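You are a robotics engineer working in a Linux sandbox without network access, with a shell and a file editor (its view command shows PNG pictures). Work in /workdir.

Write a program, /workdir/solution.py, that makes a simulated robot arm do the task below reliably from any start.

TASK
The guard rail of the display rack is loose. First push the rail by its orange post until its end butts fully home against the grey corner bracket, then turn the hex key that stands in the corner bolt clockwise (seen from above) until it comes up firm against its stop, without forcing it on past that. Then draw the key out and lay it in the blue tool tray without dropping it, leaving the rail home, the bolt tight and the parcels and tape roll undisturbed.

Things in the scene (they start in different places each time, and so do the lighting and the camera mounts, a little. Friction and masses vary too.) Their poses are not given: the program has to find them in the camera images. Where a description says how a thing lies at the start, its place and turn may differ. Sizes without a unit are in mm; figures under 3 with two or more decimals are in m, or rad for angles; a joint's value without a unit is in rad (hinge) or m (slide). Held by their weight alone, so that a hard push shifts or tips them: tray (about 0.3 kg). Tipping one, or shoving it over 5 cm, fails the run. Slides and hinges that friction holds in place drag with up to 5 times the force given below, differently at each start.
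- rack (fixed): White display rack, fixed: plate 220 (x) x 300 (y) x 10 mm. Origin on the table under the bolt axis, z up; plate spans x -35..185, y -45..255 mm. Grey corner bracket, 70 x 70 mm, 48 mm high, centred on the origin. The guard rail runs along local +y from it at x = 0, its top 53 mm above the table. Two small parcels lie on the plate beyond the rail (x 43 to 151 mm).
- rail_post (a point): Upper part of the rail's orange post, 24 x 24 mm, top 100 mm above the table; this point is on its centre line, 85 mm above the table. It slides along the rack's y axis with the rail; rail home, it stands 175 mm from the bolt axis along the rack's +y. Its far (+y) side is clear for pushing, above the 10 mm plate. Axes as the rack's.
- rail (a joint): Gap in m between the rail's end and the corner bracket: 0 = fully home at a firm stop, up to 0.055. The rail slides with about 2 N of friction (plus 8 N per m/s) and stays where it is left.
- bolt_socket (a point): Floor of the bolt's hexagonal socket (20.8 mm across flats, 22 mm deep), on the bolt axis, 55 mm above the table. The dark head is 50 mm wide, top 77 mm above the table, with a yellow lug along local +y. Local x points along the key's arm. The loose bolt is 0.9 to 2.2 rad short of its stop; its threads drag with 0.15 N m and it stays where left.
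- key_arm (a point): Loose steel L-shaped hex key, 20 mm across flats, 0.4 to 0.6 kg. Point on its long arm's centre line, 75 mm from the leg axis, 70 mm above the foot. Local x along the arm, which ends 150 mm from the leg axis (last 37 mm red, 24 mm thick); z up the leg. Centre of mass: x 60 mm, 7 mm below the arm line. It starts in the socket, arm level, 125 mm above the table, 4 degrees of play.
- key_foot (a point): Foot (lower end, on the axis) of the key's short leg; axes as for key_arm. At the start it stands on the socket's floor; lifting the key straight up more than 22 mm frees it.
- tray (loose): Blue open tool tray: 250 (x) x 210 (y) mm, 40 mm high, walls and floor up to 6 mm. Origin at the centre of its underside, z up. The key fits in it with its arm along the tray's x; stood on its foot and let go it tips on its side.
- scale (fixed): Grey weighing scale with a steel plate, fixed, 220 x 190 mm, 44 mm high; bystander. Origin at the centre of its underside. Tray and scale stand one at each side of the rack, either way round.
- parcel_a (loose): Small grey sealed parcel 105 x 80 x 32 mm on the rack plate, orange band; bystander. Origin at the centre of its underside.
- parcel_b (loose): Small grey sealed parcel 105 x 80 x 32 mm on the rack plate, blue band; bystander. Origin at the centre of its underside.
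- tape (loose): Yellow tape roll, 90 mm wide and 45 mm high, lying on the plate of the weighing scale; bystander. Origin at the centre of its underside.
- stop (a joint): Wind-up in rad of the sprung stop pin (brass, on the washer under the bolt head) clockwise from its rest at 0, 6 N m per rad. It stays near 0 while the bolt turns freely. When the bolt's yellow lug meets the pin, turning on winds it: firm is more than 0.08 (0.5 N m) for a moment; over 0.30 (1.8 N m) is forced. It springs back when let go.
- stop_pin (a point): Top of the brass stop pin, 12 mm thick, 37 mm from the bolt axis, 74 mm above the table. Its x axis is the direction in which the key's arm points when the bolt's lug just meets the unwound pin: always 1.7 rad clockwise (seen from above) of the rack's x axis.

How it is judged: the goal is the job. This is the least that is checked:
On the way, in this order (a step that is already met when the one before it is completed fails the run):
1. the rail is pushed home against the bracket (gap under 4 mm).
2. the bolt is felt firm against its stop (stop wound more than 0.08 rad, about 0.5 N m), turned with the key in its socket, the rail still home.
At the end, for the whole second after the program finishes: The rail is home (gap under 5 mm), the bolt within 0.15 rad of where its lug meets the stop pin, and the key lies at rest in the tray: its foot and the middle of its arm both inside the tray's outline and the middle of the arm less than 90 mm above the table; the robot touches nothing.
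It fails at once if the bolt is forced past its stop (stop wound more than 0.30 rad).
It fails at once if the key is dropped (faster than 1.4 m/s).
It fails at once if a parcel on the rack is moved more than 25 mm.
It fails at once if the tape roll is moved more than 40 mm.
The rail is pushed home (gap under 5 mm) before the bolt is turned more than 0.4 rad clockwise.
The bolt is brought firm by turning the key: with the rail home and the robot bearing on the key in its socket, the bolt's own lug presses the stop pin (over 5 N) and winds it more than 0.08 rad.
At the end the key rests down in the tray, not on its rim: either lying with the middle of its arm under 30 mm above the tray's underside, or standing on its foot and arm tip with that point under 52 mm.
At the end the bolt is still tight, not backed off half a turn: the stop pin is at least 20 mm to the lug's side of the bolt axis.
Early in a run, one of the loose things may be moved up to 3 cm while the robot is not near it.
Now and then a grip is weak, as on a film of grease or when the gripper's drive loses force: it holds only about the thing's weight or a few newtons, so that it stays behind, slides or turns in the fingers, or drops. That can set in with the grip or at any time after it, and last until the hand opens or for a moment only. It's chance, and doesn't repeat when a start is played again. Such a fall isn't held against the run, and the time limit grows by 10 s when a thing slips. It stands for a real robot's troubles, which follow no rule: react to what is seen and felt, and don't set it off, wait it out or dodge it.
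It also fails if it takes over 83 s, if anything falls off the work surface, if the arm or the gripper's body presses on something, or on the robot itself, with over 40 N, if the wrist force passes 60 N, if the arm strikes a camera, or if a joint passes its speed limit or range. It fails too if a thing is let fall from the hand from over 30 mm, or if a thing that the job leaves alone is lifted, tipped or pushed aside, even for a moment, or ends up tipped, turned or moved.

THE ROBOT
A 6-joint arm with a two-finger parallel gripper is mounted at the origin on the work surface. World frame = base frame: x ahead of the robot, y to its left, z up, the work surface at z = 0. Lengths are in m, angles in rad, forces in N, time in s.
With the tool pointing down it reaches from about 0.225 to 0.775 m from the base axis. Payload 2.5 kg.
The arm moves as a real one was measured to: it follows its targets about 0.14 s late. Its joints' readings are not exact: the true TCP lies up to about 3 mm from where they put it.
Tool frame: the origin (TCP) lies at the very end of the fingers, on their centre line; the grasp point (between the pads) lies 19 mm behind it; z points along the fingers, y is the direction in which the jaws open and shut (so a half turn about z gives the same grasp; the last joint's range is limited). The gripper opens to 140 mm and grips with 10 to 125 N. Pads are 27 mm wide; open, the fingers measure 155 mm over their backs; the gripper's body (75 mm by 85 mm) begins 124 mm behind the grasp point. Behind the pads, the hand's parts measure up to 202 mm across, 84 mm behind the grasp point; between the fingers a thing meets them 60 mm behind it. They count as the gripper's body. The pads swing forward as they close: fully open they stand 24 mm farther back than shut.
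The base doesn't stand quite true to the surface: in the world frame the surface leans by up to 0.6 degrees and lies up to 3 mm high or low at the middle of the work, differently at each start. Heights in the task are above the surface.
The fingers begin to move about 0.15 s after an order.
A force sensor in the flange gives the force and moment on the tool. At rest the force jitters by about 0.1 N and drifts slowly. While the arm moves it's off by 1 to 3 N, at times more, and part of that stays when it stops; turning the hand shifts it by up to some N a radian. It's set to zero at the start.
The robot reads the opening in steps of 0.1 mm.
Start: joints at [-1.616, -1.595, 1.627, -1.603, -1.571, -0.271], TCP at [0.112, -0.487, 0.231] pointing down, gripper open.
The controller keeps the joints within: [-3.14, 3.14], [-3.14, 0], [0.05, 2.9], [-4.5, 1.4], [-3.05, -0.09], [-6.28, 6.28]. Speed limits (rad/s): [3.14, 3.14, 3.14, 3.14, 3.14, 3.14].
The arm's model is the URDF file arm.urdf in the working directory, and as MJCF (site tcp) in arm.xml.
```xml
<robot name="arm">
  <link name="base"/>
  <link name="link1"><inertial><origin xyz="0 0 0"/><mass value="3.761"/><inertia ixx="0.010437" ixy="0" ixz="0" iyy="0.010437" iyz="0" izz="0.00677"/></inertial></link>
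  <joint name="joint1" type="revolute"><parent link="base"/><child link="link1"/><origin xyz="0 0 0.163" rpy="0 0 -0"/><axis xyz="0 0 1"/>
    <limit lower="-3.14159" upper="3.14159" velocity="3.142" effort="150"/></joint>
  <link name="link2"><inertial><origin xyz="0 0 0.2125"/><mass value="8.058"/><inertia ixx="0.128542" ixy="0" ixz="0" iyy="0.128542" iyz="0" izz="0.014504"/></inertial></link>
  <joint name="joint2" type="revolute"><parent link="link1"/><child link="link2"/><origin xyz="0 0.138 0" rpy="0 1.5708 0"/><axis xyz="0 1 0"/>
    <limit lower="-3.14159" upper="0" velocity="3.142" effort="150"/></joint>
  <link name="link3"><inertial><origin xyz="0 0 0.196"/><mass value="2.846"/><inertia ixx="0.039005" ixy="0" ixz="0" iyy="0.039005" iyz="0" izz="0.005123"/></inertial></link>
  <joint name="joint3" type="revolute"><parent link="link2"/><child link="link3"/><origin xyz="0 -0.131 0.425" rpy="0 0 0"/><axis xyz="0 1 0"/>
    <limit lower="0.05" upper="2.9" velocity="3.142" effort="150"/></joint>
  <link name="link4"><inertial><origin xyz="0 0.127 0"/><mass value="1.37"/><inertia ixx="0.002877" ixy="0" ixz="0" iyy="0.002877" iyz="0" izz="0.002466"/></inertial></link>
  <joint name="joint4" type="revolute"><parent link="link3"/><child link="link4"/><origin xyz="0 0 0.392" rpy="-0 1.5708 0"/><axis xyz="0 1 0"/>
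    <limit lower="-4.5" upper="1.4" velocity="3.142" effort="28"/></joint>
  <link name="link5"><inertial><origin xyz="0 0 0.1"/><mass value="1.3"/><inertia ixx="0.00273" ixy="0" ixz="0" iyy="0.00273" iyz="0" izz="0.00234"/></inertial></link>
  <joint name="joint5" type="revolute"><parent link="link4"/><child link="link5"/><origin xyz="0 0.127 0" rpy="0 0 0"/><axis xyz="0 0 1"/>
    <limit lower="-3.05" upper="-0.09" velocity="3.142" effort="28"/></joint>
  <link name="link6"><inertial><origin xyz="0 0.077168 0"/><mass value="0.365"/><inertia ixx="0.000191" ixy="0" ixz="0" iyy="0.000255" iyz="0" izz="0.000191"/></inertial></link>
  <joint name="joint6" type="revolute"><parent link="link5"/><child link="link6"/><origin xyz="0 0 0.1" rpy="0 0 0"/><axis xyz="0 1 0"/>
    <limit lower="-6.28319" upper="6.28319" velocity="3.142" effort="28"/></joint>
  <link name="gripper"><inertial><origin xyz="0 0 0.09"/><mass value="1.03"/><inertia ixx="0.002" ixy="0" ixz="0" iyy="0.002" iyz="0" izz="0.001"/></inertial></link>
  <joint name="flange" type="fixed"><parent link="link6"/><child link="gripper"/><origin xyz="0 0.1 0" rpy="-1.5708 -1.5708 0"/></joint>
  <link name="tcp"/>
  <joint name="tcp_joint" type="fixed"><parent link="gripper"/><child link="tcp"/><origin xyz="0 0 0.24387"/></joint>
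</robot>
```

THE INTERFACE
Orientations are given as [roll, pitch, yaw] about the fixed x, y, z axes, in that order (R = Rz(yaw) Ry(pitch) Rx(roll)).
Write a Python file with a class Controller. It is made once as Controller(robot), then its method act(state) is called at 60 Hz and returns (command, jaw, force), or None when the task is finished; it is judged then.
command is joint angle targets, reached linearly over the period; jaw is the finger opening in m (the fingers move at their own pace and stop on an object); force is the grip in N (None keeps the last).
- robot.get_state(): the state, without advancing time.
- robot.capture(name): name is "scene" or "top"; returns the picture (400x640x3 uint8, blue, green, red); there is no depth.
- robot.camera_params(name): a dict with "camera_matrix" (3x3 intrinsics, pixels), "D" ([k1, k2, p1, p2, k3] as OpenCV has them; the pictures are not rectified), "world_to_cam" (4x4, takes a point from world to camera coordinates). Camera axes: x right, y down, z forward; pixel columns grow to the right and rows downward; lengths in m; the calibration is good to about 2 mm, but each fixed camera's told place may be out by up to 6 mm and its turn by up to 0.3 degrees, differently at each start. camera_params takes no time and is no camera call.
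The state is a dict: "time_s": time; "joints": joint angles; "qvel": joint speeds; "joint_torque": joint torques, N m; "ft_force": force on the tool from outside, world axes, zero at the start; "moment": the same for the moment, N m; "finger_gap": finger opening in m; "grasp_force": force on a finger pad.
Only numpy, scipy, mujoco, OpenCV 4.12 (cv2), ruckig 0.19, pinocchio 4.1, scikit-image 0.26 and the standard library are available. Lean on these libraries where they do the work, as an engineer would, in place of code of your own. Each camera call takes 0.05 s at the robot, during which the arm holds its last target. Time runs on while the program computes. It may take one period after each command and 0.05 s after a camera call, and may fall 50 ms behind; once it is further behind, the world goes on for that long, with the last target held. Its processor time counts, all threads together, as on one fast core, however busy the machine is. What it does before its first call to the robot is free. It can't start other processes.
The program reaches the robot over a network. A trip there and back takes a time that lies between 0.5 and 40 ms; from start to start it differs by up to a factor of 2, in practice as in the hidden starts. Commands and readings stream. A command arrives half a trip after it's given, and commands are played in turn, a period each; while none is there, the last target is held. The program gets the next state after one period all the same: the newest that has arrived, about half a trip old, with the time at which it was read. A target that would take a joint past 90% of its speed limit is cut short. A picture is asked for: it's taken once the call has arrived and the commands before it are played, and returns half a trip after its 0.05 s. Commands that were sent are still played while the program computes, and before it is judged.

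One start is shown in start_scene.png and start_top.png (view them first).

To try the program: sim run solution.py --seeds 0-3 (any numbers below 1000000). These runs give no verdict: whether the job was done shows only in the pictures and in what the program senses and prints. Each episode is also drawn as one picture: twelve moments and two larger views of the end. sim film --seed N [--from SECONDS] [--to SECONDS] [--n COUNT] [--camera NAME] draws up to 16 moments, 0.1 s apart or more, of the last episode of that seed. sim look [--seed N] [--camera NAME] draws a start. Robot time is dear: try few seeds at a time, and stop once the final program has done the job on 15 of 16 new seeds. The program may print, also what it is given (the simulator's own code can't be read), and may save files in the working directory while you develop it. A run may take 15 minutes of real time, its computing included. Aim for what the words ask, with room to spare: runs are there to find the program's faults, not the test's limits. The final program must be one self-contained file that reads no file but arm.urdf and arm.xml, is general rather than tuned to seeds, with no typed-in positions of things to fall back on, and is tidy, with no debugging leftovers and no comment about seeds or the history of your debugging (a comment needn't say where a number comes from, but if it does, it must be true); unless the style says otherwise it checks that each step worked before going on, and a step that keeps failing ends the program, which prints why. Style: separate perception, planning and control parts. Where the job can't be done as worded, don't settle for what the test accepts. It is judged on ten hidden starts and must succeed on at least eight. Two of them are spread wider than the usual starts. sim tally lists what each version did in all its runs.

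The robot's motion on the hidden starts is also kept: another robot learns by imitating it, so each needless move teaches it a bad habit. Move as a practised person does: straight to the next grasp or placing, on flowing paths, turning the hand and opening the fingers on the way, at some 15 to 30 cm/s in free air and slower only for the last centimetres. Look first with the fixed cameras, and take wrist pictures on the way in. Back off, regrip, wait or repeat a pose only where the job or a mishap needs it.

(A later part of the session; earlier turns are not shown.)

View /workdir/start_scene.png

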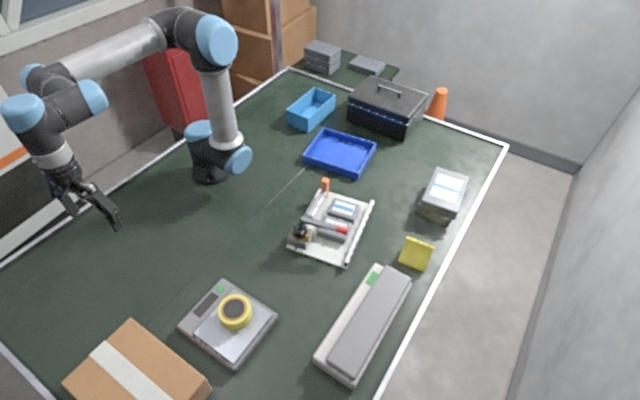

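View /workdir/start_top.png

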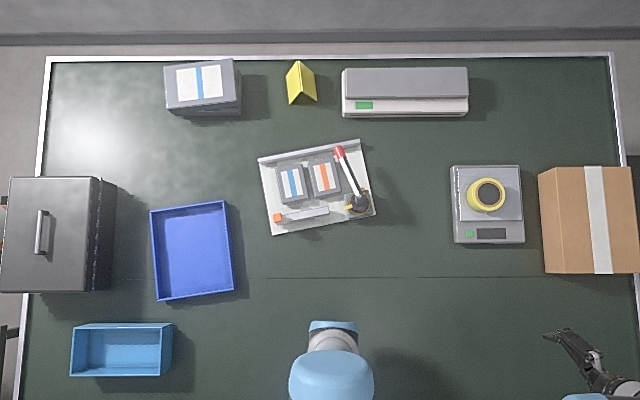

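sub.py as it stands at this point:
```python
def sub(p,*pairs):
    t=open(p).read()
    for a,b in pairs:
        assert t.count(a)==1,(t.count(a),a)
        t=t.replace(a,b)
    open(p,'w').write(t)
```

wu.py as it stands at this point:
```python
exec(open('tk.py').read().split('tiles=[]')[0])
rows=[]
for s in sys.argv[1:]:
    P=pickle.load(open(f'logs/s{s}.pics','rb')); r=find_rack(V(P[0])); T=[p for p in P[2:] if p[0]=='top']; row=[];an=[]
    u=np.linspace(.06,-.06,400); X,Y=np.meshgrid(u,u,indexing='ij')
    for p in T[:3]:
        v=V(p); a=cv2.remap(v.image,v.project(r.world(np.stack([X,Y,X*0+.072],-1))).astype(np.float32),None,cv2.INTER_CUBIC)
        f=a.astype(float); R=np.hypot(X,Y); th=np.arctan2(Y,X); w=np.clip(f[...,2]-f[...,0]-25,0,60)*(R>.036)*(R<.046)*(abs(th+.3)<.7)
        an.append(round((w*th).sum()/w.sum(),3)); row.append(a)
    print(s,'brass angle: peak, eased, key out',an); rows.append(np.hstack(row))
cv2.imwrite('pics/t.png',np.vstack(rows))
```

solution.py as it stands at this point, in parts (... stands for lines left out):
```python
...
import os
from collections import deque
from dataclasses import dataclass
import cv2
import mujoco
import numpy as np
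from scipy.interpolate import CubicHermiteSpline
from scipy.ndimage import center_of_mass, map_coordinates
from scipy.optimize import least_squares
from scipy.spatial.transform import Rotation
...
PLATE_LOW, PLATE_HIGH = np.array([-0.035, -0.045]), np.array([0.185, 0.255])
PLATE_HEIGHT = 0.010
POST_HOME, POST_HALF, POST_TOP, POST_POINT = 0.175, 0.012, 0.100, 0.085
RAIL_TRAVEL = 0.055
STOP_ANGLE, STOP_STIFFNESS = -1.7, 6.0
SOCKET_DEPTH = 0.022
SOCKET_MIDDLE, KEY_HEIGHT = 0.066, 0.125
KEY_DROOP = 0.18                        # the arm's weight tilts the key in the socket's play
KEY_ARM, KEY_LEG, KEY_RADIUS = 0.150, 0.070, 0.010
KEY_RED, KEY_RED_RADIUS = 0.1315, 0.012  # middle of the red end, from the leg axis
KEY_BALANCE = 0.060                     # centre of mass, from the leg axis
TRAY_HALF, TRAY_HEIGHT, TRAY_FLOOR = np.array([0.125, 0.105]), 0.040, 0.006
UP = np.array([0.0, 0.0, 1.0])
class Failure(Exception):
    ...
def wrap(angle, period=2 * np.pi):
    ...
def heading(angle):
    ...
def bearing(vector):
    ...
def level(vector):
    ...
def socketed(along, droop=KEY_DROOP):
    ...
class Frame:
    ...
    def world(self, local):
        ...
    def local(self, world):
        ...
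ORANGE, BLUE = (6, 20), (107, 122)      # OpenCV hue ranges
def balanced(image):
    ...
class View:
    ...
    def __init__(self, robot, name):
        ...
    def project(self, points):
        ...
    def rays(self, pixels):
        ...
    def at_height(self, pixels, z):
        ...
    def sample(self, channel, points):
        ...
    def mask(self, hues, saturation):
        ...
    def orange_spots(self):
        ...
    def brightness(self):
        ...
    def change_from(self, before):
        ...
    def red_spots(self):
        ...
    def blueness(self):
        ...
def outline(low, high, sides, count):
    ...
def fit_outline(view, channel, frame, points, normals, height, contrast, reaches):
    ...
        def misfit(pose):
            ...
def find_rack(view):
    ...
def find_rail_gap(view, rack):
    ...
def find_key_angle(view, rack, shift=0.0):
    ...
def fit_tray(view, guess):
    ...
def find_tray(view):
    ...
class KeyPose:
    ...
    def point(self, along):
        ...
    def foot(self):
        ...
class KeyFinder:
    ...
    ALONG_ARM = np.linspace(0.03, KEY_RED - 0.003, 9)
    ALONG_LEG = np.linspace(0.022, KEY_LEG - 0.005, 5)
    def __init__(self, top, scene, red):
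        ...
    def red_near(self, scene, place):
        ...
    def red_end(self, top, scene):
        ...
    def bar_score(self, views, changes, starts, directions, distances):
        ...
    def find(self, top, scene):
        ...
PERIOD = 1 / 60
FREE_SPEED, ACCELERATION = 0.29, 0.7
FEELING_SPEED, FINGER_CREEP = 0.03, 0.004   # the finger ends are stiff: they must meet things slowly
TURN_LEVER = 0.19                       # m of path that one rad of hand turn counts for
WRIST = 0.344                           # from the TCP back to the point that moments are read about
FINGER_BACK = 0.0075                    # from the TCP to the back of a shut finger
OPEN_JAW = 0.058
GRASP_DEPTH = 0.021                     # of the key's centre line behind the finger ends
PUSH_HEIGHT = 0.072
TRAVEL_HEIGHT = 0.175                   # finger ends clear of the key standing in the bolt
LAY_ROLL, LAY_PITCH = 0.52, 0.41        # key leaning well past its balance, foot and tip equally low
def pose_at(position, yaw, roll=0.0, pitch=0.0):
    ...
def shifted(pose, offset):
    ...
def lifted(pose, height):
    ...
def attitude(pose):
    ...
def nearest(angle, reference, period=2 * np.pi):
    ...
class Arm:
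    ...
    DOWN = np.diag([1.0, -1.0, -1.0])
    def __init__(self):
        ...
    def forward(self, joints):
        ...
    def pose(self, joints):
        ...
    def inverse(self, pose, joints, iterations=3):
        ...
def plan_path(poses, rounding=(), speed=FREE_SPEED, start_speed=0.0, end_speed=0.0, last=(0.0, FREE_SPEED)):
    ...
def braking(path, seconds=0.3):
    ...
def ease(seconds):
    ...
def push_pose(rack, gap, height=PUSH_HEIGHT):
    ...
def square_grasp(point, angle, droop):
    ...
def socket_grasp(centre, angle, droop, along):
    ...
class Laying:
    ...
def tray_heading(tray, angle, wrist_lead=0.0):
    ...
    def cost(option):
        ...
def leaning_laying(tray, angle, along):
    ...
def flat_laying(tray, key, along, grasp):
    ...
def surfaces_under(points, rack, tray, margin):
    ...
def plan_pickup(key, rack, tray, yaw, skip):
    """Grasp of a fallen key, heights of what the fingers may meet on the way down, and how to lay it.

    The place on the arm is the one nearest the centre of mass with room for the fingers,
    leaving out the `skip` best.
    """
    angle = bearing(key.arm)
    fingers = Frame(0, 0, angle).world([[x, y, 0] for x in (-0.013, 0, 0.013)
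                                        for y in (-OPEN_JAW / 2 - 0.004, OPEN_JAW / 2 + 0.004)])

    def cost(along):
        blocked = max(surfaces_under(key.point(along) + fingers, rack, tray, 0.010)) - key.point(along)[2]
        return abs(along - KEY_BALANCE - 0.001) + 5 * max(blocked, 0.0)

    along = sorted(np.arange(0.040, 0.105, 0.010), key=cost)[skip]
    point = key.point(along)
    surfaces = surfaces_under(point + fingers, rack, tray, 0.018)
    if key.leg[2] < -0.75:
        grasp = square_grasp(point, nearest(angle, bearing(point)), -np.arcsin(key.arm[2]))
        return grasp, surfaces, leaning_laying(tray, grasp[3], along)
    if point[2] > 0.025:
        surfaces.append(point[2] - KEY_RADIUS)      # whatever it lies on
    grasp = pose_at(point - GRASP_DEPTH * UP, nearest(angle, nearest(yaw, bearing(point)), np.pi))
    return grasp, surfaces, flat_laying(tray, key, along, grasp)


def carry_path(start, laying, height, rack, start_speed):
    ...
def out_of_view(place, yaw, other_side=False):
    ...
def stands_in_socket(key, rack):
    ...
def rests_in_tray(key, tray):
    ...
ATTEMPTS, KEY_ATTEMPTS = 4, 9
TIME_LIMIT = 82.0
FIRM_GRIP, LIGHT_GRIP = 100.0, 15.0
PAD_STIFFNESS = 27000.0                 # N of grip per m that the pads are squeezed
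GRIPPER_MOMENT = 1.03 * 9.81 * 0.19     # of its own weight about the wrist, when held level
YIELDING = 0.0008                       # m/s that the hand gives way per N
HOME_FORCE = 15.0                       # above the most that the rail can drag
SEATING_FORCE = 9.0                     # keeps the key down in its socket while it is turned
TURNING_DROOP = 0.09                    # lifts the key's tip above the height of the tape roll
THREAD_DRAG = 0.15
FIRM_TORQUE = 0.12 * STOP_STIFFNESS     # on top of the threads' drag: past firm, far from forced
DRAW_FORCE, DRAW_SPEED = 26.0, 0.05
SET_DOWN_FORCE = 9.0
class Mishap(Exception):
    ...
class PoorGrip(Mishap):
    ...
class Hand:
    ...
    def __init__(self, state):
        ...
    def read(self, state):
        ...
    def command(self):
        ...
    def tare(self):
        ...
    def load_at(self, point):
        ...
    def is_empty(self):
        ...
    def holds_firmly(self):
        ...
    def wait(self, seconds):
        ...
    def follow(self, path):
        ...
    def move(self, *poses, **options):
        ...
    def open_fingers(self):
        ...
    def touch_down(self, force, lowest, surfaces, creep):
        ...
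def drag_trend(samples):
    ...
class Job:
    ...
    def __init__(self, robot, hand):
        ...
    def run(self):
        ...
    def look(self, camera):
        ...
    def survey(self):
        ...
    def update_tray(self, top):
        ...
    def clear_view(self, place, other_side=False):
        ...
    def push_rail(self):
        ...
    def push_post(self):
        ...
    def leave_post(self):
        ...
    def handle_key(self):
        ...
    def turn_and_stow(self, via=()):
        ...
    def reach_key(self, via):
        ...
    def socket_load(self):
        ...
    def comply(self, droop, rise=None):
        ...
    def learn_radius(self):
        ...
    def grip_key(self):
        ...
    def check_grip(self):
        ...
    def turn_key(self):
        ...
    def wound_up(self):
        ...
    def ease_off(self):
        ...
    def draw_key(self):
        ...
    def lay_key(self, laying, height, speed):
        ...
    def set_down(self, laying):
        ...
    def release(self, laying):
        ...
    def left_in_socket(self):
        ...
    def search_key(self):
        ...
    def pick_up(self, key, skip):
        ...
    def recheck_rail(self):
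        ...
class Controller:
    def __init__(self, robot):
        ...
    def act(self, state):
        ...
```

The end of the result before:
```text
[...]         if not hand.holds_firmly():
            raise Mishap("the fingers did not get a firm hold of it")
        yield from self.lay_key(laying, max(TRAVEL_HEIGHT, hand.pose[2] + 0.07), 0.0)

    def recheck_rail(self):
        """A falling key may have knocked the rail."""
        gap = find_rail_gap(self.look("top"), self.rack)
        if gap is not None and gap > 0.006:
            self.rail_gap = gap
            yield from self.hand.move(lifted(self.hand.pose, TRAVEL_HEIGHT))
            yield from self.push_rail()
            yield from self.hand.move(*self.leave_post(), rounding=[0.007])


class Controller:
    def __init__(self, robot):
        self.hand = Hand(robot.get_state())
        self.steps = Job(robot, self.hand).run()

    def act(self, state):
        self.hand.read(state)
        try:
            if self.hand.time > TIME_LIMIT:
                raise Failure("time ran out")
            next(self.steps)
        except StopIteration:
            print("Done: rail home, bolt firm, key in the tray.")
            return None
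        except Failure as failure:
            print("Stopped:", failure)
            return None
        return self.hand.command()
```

```bash
cd /workdir; python - <<'E'
from sub import sub
sub('parts/c_plan.py',("    along = sorted(np.arange(0.040, 0.105, 0.010), key=cost)[skip]\n","    places = sorted(np.arange(0.040, 0.105, 0.010), key=cost)\n    along = places[skip % len(places)]\n"))
E
cat parts/[abcd]_*.py > solution.py; cat > ends.py <<'E'
import re,sys,cv2,numpy as np
T=[]
for s,f in re.findall(r'seed (\d+) drawn, picture: (\S+)',open(sys.argv[1]).read()):
    im=cv2.imread(f); a=np.hstack([im[760:1040,60:540],im[790:1070,740:1120]]); cv2.putText(a,s,(5,25),0,.9,(0,255,255),2); T.append(a)
cv2.imwrite('pics/t.png',np.vstack([np.hstack(T[i:i+2]) for i in range(0,len(T),2)]))
E
sim run solution.py --seeds 1000-1007 > f1.log; grep -v -e drawn -e printed f1.log | sed 's/peaks.*limit)://'; python ends.py f1.log
```

View /workdir/pics/t.png

```text
seed 1000: ran (18.92 s, 0.06 s of it while the program computed)
   {'wrist_N': 22.23, 'joint_speed': 0.35}
    Done: rail home, bolt firm, key in the tray.
seed 1001: ran (19.22 s, 0.07 s of it while the program computed)
   {'wrist_N': 28.87, 'joint_speed': 0.42}
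    Done: rail home, bolt firm, key in the tray.
seed 1002: ran (19.47 s, 0.06 s of it while the program computed)
   {'wrist_N': 22.91, 'joint_speed': 0.35}
    Done: rail home, bolt firm, key in the tray.
seed 1003: ran (19.6 s, 0.05 s of it while the program computed)
   {'wrist_N': 23.49, 'joint_speed': 0.35}
    Done: rail home, bolt firm, key in the tray.
seed 1004: ran (18.63 s)
   {'wrist_N': 22.24, 'joint_speed': 0.41}
    Done: rail home, bolt firm, key in the tray.
seed 1005: ran (19.57 s)
   {'wrist_N': 22.87, 'joint_speed': 0.37}
    Done: rail home, bolt firm, key in the tray.
seed 1006: ran (21.92 s, 0.05 s of it while the program computed)
   {'wrist_N': 23.6, 'joint_speed': 0.47}
    Key: the fingers slid on it
    Done: rail home, bolt firm, key in the tray.
seed 1007: ran (18.82 s, 0.05 s of it while the program computed)
   {'wrist_N': 24.55, 'joint_speed': 0.45}
    Done: rail home, bolt firm, key in the tray.
8 run
```

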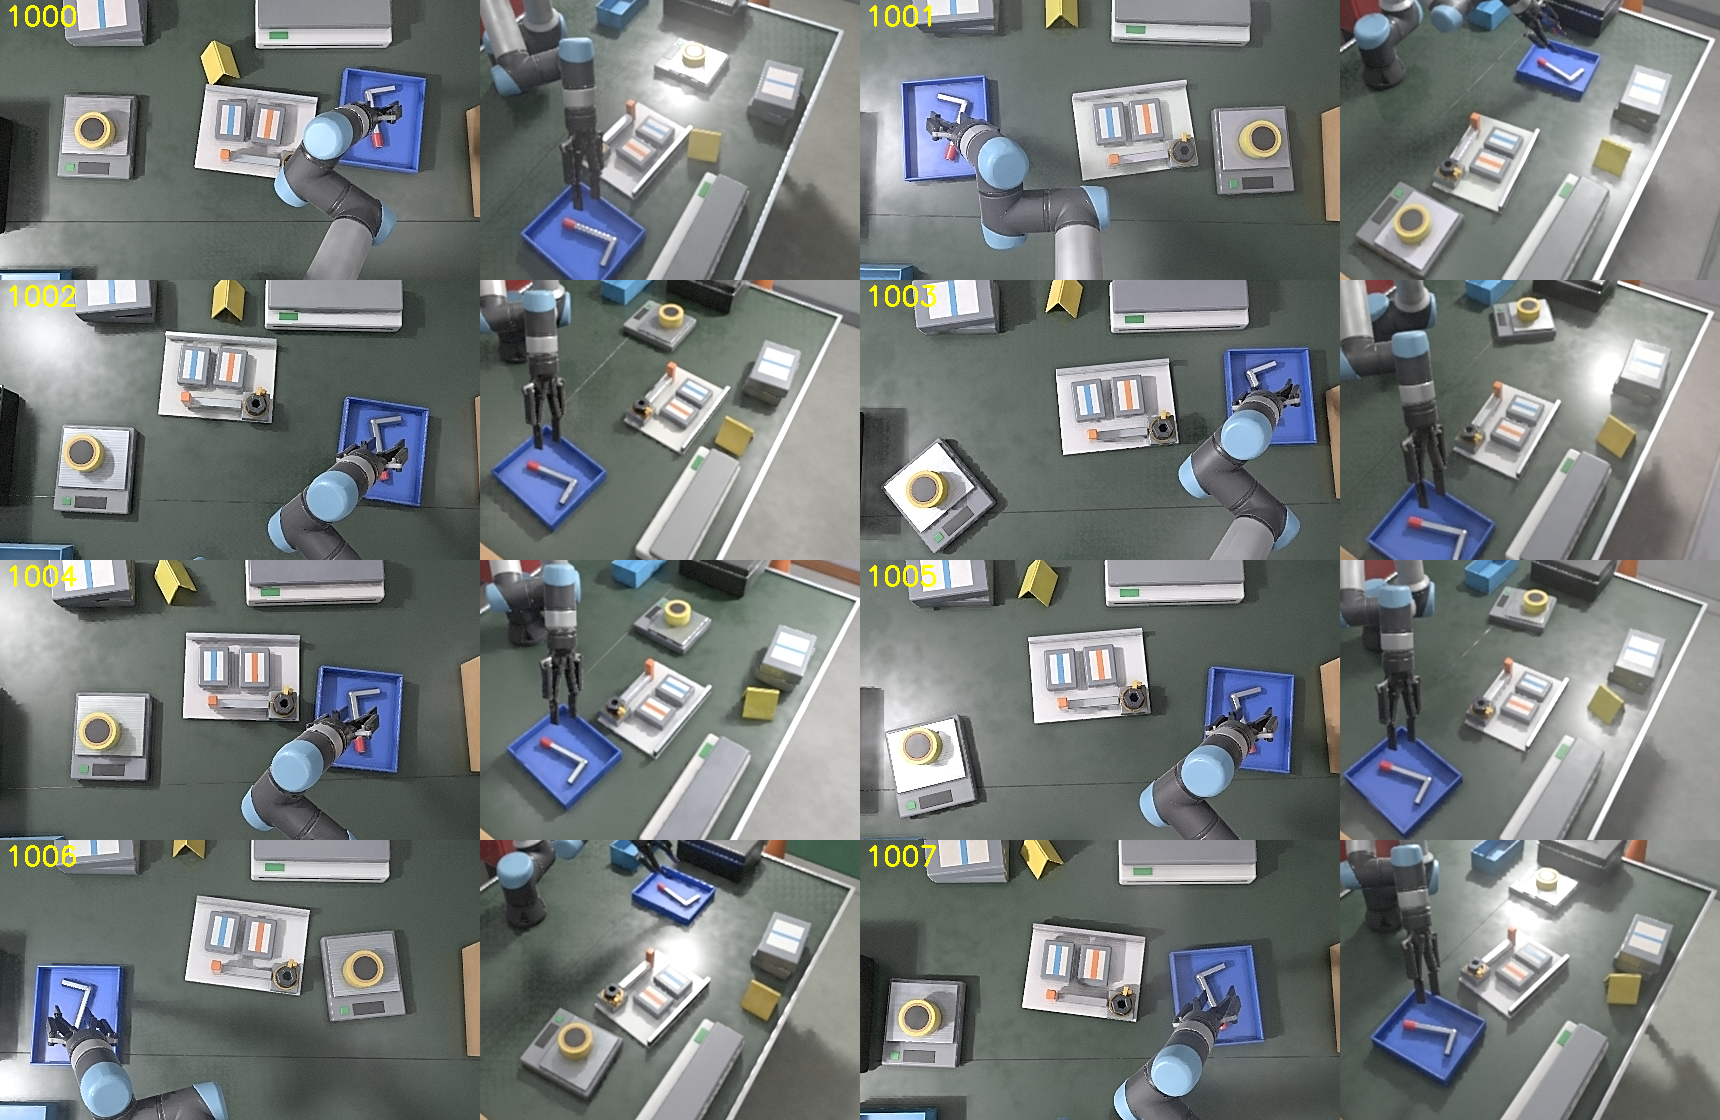

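```bash
cd /workdir; sim run solution.py --seeds 1008-1015 > f2.log; grep -v -e drawn -e printed f2.log | sed 's/peaks.*limit)://'; python ends.py f2.log; sim tally | tail -30
```

View /workdir/pics/t.png

```text
seed 1008: ran (19.77 s, 0.06 s of it while the program computed)
   {'wrist_N': 24.34, 'joint_speed': 0.28}
    Done: rail home, bolt firm, key in the tray.
seed 1009: ran (19.27 s, 0.05 s of it while the program computed)
   {'wrist_N': 26.24, 'joint_speed': 0.51}
    Done: rail home, bolt firm, key in the tray.
seed 1010: ran (20.25 s, 0.05 s of it while the program computed)
   {'wrist_N': 21.9, 'joint_speed': 0.28}
    Done: rail home, bolt firm, key in the tray.
seed 1011: ran (20.35 s, 0.05 s of it while the program computed)
   {'wrist_N': 25.1, 'joint_speed': 0.4}
    Done: rail home, bolt firm, key in the tray.
seed 1012: ran (20.69 s, 0.06 s of it while the program computed)
   {'wrist_N': 23.73, 'joint_speed': 0.46}
    Key: the fingers did not get a firm hold
    Done: rail home, bolt firm, key in the tray.
seed 1013: ran (19.45 s, 0.05 s of it while the program computed)
   {'wrist_N': 22.5, 'joint_speed': 0.45}
    Done: rail home, bolt firm, key in the tray.
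seed 1014: ran (20.23 s)
   {'wrist_N': 23.51, 'joint_speed': 0.54}
    Done: rail home, bolt firm, key in the tray.
seed 1015: ran (18.68 s, 0.05 s of it while the program computed)
   {'wrist_N': 23.53, 'joint_speed': 0.43}
    Done: rail home, bolt firm, key in the tray.
8 run
versions 1-2: 26 runs
version 3, exp.py: 3 runs, on seeds 0-2; peak wrist force 60 N, highest fall 0 mm, largest shift of a thing to be left alone 0 mm
version 4, dev.py: 3 runs, on seeds 2-4; peak wrist force 38 N, highest fall 25 mm, largest shift of a thing to be left alone 0 mm
version 5, dev.py: 2 runs, on seeds 4-5; peak wrist force 25 N, highest fall 0 mm, largest shift of a thing to be left alone 0 mm
version 6, dev.py: 2 runs, on seeds 4-5; peak wrist force 25 N, highest fall 0 mm, largest shift of a thing to be left alone 0 mm
version 7, dev.py: 4 runs, on seeds 6-9; peak wrist force 23 N, highest fall 0 mm, largest shift of a thing to be left alone 0 mm
version 8, dev.py: 3 runs, on seeds 10-12; peak wrist force 62 N, highest fall 1 mm, largest shift of a thing to be left alone 0 mm
version 9, dev.py: 3 runs, on seeds 10,14-15; peak wrist force 26 N, highest fall 8 mm, largest shift of a thing to be left alone 0 mm
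version 10, dev.py: 1 runs, on seeds 16; peak wrist force 25 N, highest fall 0 mm, largest shift of a thing to be left alone 0 mm
version 11, dev.py: 6 runs, on seeds 16-21; peak wrist force 32 N, highest fall 82 mm, largest shift of a thing to be left alone 0 mm
version 12, dev.py: 4 runs, on seeds 17,19,21-22; peak wrist force 24 N, highest fall 0 mm, largest shift of a thing to be left alone 0 mm
version 13, dev.py: 3 runs, on seeds 1,3,23; peak wrist force 23 N, highest fall 87 mm, largest shift of a thing to be left alone 0 mm
version 14, solution.py as it stands: 16 runs, on seeds 1000-1015; peak wrist force 29 N, highest fall 0 mm, largest shift of a thing to be left alone 0 mm
```

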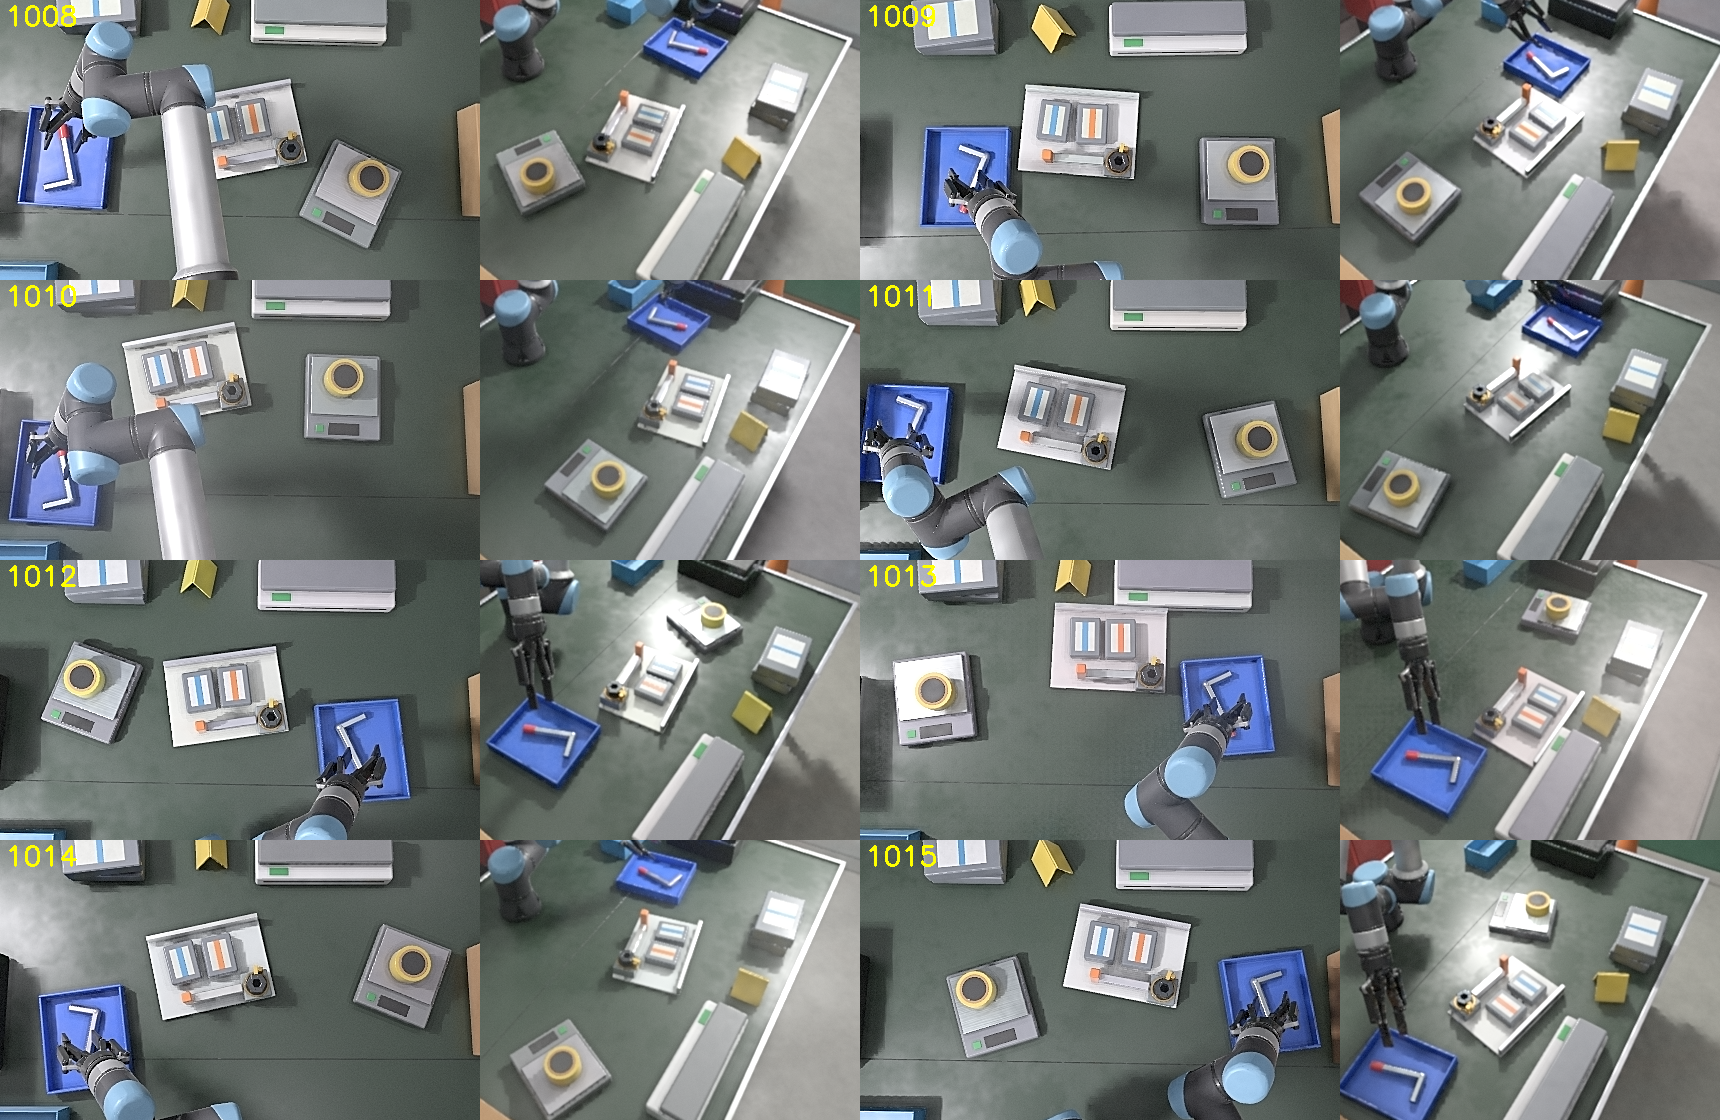

